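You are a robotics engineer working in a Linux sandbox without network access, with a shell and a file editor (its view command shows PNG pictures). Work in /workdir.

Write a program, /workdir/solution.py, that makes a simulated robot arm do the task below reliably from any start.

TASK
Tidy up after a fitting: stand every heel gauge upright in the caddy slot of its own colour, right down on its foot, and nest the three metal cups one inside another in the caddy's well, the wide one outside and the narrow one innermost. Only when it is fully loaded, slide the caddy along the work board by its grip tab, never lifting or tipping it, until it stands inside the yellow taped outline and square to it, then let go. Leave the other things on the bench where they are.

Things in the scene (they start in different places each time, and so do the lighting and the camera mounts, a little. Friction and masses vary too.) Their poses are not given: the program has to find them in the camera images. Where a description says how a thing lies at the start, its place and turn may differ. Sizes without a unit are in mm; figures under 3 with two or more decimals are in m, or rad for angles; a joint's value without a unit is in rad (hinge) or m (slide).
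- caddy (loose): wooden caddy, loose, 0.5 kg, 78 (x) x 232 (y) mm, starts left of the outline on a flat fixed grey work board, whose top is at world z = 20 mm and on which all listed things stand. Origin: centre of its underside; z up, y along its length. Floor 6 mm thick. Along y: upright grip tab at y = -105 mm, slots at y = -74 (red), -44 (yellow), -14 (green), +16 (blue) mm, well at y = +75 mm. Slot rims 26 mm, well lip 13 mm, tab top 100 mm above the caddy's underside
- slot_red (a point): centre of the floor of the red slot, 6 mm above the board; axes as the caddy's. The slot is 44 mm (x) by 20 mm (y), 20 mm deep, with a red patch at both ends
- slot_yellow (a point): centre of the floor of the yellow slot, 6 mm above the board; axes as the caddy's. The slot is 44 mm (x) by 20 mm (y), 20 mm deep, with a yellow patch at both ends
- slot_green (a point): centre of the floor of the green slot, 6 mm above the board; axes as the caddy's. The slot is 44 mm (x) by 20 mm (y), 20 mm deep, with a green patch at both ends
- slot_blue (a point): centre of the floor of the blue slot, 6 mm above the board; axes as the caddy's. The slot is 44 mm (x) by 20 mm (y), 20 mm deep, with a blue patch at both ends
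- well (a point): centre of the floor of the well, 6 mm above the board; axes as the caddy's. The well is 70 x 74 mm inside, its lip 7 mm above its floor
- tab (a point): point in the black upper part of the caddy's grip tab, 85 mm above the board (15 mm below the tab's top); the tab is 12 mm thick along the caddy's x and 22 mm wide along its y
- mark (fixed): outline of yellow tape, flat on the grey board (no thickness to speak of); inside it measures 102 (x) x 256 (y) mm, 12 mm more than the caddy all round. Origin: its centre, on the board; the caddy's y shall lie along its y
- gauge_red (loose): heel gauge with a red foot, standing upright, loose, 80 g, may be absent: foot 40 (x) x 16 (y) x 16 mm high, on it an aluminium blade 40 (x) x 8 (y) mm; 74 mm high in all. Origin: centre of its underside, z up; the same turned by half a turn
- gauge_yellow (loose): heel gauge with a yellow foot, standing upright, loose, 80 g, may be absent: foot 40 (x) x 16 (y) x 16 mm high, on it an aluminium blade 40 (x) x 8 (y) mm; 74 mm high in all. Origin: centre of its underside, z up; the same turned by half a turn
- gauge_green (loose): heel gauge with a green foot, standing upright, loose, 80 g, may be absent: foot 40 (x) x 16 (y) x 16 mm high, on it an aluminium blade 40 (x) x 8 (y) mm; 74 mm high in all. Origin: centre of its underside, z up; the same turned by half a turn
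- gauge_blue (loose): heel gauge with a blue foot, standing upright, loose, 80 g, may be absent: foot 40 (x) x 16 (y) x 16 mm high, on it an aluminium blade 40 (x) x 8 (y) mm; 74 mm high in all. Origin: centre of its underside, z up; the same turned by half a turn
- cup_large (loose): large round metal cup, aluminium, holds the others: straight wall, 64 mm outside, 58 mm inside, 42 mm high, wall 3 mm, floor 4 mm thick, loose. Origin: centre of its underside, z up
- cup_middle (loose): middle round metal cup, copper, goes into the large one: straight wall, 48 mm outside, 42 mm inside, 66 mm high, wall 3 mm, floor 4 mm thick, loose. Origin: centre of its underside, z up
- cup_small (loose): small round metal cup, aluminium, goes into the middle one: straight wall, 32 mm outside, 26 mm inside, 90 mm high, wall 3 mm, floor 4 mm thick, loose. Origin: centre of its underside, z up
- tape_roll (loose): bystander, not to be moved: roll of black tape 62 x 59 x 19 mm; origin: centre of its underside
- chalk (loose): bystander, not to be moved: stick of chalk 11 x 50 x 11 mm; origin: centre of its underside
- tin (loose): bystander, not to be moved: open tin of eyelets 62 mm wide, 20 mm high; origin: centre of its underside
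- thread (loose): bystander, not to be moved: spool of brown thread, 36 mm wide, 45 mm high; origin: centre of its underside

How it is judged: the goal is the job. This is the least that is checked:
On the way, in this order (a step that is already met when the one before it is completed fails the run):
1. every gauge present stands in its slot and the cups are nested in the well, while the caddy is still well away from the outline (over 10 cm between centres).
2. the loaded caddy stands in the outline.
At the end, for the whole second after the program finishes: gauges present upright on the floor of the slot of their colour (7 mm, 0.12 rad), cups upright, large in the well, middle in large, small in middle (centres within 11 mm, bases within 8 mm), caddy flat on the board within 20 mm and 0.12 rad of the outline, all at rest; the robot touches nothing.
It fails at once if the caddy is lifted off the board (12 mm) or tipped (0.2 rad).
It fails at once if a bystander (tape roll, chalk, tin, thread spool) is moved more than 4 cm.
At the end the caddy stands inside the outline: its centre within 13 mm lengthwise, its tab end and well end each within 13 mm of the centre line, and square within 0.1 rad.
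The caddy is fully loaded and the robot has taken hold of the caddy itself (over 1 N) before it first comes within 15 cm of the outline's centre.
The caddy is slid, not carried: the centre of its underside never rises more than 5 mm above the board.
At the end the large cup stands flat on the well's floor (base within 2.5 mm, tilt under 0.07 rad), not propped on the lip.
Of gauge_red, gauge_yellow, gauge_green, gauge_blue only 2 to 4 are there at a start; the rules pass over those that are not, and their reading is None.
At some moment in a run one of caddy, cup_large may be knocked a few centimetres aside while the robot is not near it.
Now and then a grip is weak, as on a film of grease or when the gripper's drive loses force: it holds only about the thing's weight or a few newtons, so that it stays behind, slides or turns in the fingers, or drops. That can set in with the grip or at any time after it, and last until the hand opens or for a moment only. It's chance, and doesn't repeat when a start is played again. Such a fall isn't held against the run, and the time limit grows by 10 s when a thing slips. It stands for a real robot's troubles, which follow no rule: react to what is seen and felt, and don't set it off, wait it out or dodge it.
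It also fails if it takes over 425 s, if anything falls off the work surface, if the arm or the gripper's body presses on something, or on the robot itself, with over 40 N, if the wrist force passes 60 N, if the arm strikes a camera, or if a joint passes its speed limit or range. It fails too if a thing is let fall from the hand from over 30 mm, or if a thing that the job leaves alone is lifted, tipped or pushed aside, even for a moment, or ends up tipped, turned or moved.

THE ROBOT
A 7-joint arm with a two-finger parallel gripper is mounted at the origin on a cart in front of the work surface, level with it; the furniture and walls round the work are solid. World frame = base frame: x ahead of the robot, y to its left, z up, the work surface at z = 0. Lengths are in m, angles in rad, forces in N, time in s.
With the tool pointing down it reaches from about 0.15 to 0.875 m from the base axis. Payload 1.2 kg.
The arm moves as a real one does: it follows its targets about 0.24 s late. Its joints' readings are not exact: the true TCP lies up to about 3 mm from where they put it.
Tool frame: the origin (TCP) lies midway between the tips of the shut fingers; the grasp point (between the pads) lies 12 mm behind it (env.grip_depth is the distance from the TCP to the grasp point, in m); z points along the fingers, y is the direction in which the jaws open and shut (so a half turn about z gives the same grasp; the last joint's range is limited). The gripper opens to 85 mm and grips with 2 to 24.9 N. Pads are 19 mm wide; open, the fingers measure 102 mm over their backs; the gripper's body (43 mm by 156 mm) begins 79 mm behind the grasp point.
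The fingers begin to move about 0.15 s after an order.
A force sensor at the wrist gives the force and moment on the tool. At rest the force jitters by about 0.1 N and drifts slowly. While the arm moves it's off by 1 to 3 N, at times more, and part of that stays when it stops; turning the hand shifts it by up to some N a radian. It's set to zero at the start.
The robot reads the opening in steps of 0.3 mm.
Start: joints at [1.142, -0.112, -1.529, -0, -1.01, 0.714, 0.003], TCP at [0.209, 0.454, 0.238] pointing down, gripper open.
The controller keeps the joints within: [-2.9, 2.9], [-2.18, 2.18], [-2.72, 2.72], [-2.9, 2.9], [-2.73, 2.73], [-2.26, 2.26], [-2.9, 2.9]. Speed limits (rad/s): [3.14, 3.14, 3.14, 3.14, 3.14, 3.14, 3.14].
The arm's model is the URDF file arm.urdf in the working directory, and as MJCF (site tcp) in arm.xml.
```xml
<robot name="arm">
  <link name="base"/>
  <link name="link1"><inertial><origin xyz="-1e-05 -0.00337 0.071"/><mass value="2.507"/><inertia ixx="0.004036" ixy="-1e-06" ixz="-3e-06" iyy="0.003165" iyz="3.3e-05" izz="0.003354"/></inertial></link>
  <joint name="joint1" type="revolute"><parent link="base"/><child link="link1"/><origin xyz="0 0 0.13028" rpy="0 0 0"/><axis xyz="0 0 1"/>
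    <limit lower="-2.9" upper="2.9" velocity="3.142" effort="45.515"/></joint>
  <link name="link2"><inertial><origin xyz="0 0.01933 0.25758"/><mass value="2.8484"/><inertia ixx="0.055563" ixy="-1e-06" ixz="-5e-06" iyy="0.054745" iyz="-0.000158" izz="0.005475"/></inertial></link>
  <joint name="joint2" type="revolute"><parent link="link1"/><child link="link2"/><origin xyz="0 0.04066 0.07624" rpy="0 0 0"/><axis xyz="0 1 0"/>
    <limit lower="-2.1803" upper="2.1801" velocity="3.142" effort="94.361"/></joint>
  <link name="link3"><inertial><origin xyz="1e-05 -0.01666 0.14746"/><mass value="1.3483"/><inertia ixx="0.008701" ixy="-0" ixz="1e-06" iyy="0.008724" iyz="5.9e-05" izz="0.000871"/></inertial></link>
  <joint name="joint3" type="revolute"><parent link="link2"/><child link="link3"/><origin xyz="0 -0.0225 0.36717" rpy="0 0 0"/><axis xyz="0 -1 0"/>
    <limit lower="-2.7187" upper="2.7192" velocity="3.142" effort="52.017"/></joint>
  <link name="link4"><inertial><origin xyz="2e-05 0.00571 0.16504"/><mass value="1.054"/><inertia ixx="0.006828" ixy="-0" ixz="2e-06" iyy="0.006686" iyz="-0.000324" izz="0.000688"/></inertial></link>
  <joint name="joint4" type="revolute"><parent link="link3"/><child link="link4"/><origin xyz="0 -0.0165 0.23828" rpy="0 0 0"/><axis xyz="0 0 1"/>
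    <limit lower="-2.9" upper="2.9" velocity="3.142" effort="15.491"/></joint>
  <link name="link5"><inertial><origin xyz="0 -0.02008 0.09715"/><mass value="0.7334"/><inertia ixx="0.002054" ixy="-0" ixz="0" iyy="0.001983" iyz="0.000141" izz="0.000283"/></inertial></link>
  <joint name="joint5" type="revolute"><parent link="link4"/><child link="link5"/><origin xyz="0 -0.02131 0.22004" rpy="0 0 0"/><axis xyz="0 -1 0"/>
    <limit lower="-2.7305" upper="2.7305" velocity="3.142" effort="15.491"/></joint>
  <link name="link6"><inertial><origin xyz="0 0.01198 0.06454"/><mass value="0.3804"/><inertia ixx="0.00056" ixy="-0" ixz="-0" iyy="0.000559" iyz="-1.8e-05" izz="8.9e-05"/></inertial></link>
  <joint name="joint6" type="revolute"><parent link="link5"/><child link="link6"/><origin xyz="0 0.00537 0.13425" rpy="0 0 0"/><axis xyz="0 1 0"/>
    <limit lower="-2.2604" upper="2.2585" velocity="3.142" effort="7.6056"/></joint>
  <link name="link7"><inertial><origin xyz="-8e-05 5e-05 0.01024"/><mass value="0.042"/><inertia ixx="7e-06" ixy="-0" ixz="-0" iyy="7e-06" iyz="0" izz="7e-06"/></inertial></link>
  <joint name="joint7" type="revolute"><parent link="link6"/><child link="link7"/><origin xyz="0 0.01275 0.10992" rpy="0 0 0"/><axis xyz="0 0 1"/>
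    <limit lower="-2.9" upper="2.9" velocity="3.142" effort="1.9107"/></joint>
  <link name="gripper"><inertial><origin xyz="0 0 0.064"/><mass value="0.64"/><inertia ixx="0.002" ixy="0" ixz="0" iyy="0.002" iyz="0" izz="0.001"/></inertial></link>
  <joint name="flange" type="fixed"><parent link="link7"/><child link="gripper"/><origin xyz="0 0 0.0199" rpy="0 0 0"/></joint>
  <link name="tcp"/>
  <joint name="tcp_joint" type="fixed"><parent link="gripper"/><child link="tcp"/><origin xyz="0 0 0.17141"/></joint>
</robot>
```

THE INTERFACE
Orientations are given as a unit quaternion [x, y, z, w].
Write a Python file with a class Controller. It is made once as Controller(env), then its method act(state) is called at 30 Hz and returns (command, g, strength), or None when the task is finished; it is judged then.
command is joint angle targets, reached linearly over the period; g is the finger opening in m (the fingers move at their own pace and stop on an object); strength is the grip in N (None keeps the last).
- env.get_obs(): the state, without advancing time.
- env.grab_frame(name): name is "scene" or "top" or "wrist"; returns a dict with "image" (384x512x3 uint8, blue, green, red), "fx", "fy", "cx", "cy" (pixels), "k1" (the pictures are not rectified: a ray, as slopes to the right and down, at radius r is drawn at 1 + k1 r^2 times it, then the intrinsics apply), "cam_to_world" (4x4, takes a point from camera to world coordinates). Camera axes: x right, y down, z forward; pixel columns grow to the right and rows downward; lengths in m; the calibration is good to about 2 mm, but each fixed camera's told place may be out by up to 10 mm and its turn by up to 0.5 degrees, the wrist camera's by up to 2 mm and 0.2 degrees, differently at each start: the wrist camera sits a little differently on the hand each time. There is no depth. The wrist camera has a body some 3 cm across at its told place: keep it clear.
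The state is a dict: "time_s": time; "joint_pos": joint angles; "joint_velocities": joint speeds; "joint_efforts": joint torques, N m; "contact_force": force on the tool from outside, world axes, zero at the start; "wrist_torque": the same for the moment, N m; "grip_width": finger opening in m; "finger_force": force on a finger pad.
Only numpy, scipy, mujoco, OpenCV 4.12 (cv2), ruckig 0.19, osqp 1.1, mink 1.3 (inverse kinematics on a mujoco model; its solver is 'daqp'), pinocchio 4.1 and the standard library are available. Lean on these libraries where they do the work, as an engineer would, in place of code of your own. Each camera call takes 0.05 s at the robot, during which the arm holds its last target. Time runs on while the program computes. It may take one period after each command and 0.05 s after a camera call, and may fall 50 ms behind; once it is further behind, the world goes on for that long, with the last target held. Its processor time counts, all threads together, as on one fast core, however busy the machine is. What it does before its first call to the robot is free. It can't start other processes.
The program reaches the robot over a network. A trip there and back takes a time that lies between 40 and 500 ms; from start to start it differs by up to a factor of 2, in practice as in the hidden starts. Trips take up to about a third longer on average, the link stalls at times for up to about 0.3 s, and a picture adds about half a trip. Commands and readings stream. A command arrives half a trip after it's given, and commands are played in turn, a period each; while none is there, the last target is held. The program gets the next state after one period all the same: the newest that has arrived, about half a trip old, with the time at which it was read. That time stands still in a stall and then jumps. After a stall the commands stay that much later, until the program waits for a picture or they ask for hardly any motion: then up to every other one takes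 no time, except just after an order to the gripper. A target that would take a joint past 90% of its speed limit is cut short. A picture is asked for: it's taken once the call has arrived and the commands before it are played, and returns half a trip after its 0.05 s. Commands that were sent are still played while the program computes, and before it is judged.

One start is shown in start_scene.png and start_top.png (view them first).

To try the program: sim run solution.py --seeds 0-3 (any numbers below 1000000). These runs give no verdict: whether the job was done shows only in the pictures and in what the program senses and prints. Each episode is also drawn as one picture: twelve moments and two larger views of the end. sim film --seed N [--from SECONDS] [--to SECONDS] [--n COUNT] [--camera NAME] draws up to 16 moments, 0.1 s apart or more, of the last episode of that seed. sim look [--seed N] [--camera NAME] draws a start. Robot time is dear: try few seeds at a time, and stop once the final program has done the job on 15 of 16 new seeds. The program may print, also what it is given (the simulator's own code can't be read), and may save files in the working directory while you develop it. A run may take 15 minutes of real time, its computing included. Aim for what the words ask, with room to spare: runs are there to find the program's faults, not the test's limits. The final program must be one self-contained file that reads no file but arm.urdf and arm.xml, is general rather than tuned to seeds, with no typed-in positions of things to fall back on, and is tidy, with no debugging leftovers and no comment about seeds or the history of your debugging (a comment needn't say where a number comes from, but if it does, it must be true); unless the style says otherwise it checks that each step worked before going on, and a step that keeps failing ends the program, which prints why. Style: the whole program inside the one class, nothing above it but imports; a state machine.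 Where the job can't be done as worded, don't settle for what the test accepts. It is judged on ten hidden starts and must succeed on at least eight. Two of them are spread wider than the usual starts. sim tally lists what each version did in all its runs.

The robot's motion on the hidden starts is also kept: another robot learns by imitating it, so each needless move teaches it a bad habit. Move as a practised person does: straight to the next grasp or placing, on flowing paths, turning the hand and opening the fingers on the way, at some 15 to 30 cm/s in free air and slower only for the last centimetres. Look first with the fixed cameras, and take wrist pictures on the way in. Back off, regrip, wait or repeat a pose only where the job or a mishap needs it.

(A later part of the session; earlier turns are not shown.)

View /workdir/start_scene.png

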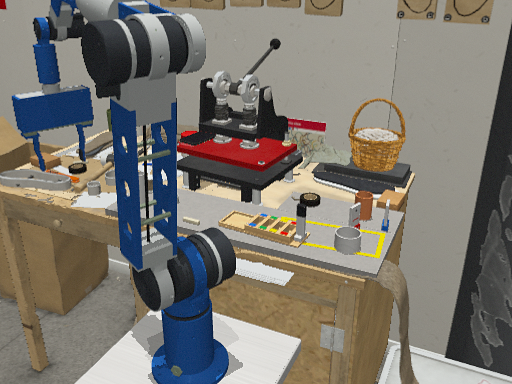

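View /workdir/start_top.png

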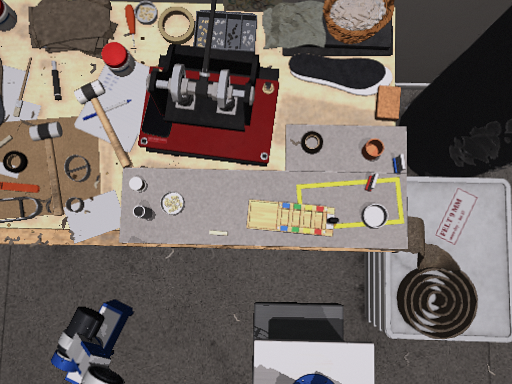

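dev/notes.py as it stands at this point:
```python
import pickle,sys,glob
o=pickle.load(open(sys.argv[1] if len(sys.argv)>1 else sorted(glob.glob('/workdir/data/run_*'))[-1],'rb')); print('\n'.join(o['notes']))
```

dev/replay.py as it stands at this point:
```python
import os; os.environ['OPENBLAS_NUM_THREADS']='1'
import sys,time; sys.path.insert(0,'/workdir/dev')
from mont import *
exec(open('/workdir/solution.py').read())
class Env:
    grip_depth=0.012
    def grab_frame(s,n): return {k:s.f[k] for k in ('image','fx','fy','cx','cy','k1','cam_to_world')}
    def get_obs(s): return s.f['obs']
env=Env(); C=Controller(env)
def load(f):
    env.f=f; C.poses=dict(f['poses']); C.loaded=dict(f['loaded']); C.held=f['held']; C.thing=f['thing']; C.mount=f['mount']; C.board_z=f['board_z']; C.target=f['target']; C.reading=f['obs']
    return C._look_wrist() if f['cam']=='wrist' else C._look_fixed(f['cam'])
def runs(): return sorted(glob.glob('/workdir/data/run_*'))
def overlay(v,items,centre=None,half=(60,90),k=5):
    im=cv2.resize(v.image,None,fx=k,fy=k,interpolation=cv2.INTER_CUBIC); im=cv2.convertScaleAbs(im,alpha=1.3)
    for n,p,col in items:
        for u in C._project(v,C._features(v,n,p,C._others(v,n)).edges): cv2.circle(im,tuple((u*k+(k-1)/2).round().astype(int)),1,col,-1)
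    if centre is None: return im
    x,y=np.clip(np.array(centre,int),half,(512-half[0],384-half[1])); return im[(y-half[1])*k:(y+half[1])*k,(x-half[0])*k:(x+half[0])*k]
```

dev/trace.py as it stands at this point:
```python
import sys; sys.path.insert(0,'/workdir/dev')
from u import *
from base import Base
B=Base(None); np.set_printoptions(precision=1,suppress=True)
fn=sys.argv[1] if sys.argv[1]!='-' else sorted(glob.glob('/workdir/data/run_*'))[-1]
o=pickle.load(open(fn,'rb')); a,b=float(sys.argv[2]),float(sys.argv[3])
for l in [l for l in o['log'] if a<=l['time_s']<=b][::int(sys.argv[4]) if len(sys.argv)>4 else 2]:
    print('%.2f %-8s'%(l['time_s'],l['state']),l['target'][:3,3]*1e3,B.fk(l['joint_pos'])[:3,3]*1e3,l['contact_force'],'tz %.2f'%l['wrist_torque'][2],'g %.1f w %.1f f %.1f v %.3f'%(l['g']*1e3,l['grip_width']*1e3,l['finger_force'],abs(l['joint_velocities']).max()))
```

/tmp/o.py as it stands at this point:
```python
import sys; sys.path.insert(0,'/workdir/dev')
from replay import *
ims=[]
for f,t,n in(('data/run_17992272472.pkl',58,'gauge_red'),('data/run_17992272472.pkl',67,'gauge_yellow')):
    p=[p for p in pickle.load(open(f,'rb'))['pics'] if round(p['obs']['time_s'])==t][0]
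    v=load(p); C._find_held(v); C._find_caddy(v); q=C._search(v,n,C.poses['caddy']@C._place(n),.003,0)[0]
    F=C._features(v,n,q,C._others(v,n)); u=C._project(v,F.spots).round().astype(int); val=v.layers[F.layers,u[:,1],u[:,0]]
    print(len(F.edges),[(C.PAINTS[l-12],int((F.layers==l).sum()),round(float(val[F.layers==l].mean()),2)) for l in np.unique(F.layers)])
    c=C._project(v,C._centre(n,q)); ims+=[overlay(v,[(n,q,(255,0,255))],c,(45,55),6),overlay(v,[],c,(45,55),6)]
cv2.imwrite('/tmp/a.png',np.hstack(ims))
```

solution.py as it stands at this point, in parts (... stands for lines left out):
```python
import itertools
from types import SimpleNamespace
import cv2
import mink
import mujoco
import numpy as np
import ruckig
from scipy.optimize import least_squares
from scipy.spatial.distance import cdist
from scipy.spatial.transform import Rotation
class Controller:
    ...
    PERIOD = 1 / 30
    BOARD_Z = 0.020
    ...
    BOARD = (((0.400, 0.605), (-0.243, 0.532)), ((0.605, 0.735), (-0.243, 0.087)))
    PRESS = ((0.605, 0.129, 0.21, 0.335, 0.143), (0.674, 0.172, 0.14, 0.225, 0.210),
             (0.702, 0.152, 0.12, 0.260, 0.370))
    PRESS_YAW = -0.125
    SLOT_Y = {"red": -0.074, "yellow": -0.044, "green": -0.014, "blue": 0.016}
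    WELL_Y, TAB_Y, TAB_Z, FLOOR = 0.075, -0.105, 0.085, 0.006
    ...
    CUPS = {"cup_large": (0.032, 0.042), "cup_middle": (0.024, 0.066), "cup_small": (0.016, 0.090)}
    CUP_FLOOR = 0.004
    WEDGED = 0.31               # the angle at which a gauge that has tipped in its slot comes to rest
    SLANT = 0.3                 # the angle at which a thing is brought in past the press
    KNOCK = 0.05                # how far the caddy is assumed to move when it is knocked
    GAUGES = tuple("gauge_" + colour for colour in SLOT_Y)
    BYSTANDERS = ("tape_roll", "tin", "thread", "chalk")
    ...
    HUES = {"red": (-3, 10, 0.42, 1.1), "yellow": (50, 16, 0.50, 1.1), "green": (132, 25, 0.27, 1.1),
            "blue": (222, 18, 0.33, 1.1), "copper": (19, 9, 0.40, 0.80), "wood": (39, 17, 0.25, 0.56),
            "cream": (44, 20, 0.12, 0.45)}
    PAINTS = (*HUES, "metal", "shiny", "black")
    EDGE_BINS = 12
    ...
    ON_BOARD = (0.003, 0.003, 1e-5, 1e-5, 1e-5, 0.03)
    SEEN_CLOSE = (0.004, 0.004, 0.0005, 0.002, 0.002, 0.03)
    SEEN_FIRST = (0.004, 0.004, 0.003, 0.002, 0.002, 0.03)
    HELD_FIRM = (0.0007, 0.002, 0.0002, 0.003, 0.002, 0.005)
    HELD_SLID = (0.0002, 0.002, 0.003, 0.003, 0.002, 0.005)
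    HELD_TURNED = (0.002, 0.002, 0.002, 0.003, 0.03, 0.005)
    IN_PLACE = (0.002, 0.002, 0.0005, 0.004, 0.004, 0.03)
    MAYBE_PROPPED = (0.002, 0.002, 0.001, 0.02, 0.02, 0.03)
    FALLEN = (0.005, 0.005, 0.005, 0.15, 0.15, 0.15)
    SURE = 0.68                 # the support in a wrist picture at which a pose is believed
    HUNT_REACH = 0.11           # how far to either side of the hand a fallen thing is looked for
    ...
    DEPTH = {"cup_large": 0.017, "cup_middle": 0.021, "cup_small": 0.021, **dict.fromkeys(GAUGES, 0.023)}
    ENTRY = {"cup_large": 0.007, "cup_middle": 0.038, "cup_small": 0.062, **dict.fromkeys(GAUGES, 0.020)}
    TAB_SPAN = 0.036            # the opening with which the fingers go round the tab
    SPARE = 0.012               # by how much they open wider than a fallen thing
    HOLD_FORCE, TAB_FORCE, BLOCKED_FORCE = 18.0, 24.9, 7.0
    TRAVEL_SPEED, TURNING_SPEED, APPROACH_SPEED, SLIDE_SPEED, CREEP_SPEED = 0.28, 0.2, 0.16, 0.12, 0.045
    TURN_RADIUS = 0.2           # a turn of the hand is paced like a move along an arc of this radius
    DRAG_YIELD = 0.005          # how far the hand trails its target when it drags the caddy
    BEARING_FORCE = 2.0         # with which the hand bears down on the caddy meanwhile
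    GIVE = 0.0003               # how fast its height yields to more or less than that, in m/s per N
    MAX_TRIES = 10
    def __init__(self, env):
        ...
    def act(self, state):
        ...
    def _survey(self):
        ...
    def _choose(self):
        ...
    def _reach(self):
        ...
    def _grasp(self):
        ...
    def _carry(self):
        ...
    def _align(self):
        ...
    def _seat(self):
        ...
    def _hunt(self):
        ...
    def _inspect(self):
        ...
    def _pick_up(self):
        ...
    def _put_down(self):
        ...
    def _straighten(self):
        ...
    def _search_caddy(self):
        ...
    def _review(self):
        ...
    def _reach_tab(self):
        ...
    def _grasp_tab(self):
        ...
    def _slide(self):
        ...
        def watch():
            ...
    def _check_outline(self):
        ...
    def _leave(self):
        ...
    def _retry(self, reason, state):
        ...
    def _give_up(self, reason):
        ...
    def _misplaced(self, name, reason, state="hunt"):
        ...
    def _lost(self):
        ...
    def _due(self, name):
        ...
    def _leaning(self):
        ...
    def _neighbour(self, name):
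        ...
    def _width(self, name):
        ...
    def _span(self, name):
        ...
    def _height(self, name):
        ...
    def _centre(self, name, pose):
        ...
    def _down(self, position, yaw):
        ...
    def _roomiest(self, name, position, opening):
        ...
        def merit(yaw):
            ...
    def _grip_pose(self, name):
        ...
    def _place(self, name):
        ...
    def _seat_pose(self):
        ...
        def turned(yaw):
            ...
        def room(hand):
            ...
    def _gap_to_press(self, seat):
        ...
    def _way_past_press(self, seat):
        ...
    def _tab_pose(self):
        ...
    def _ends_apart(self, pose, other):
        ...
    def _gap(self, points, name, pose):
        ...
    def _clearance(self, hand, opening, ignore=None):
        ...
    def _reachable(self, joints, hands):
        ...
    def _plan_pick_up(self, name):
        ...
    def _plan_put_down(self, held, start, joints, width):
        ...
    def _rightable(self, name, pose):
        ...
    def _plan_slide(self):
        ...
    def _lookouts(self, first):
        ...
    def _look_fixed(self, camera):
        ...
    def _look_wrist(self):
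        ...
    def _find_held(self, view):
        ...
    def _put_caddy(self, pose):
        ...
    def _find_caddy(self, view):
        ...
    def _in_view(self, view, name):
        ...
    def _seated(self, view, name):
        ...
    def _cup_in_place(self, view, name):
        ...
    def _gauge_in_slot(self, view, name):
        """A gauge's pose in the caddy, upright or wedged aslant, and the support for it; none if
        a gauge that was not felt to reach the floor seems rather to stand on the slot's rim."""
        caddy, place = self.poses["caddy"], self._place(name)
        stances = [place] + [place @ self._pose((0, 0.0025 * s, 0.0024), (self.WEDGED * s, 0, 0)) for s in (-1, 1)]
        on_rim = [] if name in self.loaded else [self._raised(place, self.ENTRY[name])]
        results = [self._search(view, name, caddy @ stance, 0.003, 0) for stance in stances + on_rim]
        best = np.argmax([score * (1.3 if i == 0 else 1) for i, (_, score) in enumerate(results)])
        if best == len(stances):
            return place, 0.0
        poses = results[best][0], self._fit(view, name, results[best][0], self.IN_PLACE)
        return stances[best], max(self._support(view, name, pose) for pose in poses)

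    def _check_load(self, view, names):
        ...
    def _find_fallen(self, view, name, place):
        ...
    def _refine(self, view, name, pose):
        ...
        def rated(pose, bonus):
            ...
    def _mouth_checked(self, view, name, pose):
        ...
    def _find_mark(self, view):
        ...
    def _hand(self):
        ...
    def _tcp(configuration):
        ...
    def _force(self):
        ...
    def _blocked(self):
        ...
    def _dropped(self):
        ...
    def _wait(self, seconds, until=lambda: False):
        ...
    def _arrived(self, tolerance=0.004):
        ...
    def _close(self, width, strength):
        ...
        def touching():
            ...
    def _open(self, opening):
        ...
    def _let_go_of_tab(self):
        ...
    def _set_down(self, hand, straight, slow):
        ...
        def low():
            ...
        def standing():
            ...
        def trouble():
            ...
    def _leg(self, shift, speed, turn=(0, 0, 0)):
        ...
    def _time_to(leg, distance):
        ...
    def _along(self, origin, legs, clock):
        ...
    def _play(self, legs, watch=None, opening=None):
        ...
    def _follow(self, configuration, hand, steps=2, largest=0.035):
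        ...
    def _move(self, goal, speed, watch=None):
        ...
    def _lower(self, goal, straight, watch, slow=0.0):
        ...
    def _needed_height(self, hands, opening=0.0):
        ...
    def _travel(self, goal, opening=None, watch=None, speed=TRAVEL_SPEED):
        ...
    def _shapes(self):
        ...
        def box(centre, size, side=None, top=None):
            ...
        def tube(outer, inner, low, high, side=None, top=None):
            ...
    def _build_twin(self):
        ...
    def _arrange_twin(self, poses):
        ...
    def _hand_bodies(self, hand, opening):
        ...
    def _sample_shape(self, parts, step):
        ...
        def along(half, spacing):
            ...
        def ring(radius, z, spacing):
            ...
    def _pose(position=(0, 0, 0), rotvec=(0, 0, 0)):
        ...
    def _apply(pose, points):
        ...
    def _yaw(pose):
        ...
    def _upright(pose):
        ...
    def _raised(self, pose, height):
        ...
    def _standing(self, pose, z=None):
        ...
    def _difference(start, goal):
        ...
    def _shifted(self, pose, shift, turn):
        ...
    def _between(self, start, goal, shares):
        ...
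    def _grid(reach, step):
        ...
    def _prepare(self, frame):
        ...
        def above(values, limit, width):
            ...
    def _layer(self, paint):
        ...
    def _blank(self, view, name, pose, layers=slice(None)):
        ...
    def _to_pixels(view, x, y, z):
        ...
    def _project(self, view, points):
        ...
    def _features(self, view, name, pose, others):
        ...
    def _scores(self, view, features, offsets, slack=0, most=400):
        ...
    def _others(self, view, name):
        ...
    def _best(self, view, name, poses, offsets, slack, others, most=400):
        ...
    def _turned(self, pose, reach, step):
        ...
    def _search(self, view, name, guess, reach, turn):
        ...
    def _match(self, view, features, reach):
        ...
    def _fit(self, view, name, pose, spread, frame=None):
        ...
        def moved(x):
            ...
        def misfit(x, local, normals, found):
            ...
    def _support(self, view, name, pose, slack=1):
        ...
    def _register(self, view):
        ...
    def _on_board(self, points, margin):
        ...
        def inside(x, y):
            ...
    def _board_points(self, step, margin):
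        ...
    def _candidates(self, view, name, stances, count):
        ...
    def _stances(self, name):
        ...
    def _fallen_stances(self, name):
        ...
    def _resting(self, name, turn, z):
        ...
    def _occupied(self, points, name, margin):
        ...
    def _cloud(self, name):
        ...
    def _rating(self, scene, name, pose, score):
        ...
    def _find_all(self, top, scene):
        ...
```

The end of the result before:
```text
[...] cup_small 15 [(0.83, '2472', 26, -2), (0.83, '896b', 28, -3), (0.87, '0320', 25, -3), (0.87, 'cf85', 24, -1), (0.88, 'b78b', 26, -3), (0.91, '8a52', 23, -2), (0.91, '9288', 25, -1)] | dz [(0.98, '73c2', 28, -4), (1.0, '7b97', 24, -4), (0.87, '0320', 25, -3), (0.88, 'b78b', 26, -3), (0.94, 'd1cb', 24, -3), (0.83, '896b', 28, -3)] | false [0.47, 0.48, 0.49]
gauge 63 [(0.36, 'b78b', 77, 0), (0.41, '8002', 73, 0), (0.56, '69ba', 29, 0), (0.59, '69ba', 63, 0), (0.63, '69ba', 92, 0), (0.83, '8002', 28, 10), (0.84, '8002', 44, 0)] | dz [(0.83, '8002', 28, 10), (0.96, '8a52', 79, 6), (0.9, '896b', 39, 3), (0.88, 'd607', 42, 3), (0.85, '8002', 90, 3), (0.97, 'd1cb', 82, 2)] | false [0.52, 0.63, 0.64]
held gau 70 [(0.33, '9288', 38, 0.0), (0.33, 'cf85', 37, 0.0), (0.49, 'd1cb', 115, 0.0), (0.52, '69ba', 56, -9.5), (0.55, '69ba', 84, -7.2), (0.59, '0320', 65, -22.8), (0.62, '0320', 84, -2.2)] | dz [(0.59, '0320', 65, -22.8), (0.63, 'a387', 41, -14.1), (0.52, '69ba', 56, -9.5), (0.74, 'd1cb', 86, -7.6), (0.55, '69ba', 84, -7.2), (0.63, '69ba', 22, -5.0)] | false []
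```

```bash
cd /workdir && python - <<'E'
exec(open('dev/ed.py').read())
rep("best = np.argmax([score * (1.3 if i == 0 else 1) for i, (_, score) in enumerate(results)])","best = np.argmax([score for _, score in results])")
save()
E
python dev/notes.py data/run_1799230876_a387.pkl | awk '$1>36&&$1<47'| cut -c1-150; python dev/trace.py data/run_1799230876_a387.pkl 41 47 6; cat > /tmp/o.py <<'E'
import sys; sys.path.insert(0,'/workdir/dev')
from replay import *
ims=[]
p=[p for p in pickle.load(open('data/run_1799230876_a387.pkl','rb'))['pics'] if round(p['obs']['time_s'])==41][0]; n=p['thing']
v=load(p); e=v.hand@C.held; C._find_held(v); q=v.blockers[n]; print(n,C.held[:3,3],C.held[0,2])
for x in (e,q):
    F=C._features(v,n,x,C._others(v,n)); u=C._project(v,F.spots).round().astype(int); val=v.layers[F.layers,u[:,1],u[:,0]]
    print(C._support(v,n,x),len(F.edges),[(C.PAINTS[l-12],int((F.layers==l).sum()),round(float(val[F.layers==l].mean()),2)) for l in np.unique(F.layers)])
c=C._project(v,C._centre(n,q))+(0,15); ims+=[overlay(v,[(n,e,(255,0,255))],c,(45,75),6),overlay(v,[(n,q,(255,0,255))],c,(45,75),6),overlay(v,[],c,(45,75),6)]
cv2.imwrite('/tmp/a.png',np.hstack(ims))
E
python /tmp/o.py
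```

View /tmp/a.png

```text
 37.22    sup gauge_green 0.86 [ 638.7 -152.8   21.6] yaw 0.549 up 1.000
 37.22 grasp gauge_green cpu 0.06
 38.76 carry gauge_green cpu 0.01
 41.13    sup gauge_green 0.65 [549.5  81.5 157.4] yaw 0.161 up 1.000
 41.13    sup gauge_green 0.63 [550.   80.8 171.8] yaw 0.201 up 1.000
 41.13    sup gauge_green 0.65 [549.5  81.5 157.4] yaw 0.161 up 1.000
 41.13    held [-0.  0. 51.] -> [ 0.6  0.5 51.3] pitch 0.000
 41.13    sup caddy 0.91 [545.3  96.   19.5] yaw 0.153 up 1.000
 41.13    sup cup_large 0.95 [534.8 170.4  23.7] yaw 0.153 up 1.000
 41.13    sup cup_small 0.95 [535.9 169.9  30.6] yaw 0.153 up 1.000
 41.13 seat gauge_green cpu 0.24
 43.81 reach gauge_blue cpu 0.00
 46.16    sup gauge_blue 0.96 [440.1 244.5  19.4] yaw -0.426 up 1.000
 46.16 grasp gauge_blue cpu 0.06
41.40 seat     [547.6  82.1 204.1] [547.5  81.9 204.5] [ 0.6  0.  -0.6] tz 0.03 g 0.0 w 7.8 f 18.0 v 0.005
41.59 seat     [548.1  81.8 190.8] [547.5  82.  204.3] [ 0.5 -0.2 -0.6] tz 0.03 g 0.0 w 7.8 f 18.0 v 0.002
41.79 seat     [548.1  81.8 159.8] [547.5  82.2 204.3] [ 0.4 -0.1 -0.7] tz 0.03 g 0.0 w 7.8 f 18.0 v 0.004
41.99 seat     [548.1  81.8 127.8] [547.7  82.2 200.6] [-0.2 -0.6 -0.5] tz 0.02 g 0.0 w 7.8 f 18.0 v 0.097
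42.20 seat     [548.1  81.8 103.6] [548.1  82.3 179.3] [ 1.6 -1.2  0.5] tz 0.03 g 0.0 w 7.8 f 18.0 v 0.221
42.39 seat     [548.1  81.8  92.7] [548.1  82.3 149.3] [-0.5  0.5 -1.1] tz 0.02 g 0.0 w 7.8 f 18.0 v 0.230
42.59 seat     [548.1  81.8  83.7] [547.9  82.2 119.6] [ 0.   0.2 -0.5] tz 0.02 g 0.0 w 7.8 f 18.0 v 0.168
42.79 seat     [548.1  81.8  76. ] [548.1  81.9 101.5] [ 0.7 -0.3 -0.8] tz 0.02 g 0.0 w 7.8 f 18.0 v 0.087
42.98 seat     [548.1  81.8  75.5] [548.3  81.8  91.2] [-0.1 -0.3 -1. ] tz 0.02 g 0.0 w 7.8 f 18.0 v 0.064
43.17 seat     [548.1  81.8  75.5] [548.2  81.7  82.7] [ 0.3 -0.9 -1.5] tz 0.01 g 0.0 w 7.8 f 18.0 v 0.050
43.37 seat     [548.1  81.8  75.5] [548.6  81.7  78.9] [-0.8 -0.2  5.1] tz 0.01 g 14.0 w 7.8 f 18.0 v 0.004
43.59 seat     [548.1  81.8  75.5] [548.6  81.7  78.9] [-1.7 -0.4  7.6] tz 0.02 g 14.0 w 7.8 f 18.0 v 0.002
43.77 seat     [548.1  81.8  75.5] [548.7  81.7  78.9] [-2.2 -0.4  4.3] tz 0.03 g 14.0 w 8.1 f 1.6 v 0.163
43.98 reach    [548.1  81.8  81.6] [548.9  81.8  75. ] [ 0.3 -0.2  0.2] tz 0.02 g 14.0 w 14.0 f 0.0 v 0.075
44.20 reach    [548.1  81.8 110.8] [549.5  81.8  74.9] [ 0.9  0.  -0.2] tz 0.03 g 14.0 w 14.0 f 0.0 v 0.009
44.38 reach    [547.4  82.8 138.7] [549.   81.8  74.9] [ 0.7 -0.4 -0.1] tz 0.03 g 28.0 w 14.0 f 0.0 v 0.016
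44.58 reach    [535.6 100.4 143.5] [544.3  81.   84.5] [ 0.3 -1.6 -0.7] tz 0.03 g 28.0 w 14.0 f 0.0 v 0.167
44.79 reach    [507.8 142.2 143.5] [548.5  81.7 117.6] [0.5 0.4 0.6] tz 0.01 g 28.0 w 17.6 f 0.0 v 0.189
44.99 reach    [476.7 188.8 143.5] [545.9  81.3 137.8] [ 0.8 -3.5 -0.5] tz 0.03 g 28.0 w 27.9 f 0.0 v 0.355
45.20 reach    [450.6 228.  143. ] [530.1 111.6 146.4] [-0.4 -0.8  2.4] tz 0.02 g 28.0 w 27.9 f 0.0 v 1.034
45.37 reach    [441.6 241.5 131.9] [507.8 146.6 147.3] [ 2.  -0.8  0.4] tz 0.03 g 28.0 w 27.9 f 0.0 v 1.295
45.59 reach    [441.3 241.9 124. ] [474.2 197.8 147.6] [ 0.6 -1.9  1.2] tz 0.03 g 28.0 w 27.9 f 0.0 v 1.329
46.32 grasp    [440.8 242.9 122.2] [441.7 241.8 125.8] [ 0.4 -0.2 -0.1] tz 0.03 g 28.0 w 27.9 f 0.0 v 0.014
46.51 grasp    [440.1 244.5 101.5] [441.4 241.8 124.5] [ 0.6 -0.3 -0.1] tz 0.05 g 28.0 w 27.9 f 0.0 v 0.005
46.72 grasp    [440.1 244.5  75.8] [441.4 242.  123.9] [ 1.1 -0.4  0.1] tz 0.05 g 28.0 w 27.9 f 0.0 v 0.028
46.92 grasp    [440.1 244.5  70.4] [441.2 243.3 116.1] [ 0.8 -0.4  0.8] tz 0.06 g 28.0 w 27.9 f 0.0 v 0.115
gauge_green [ 0.0001 -0.0003  0.0369] 1.2246467991473532e-16
0.6277825060029276 110 [('green', 55, 0.21), ('metal', 17, 0.75), ('shiny', 5, 0.66)]
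0.6320267285972687 106 [('green', 46, 0.42), ('metal', 16, 0.79), ('shiny', 5, 0.53)]
```

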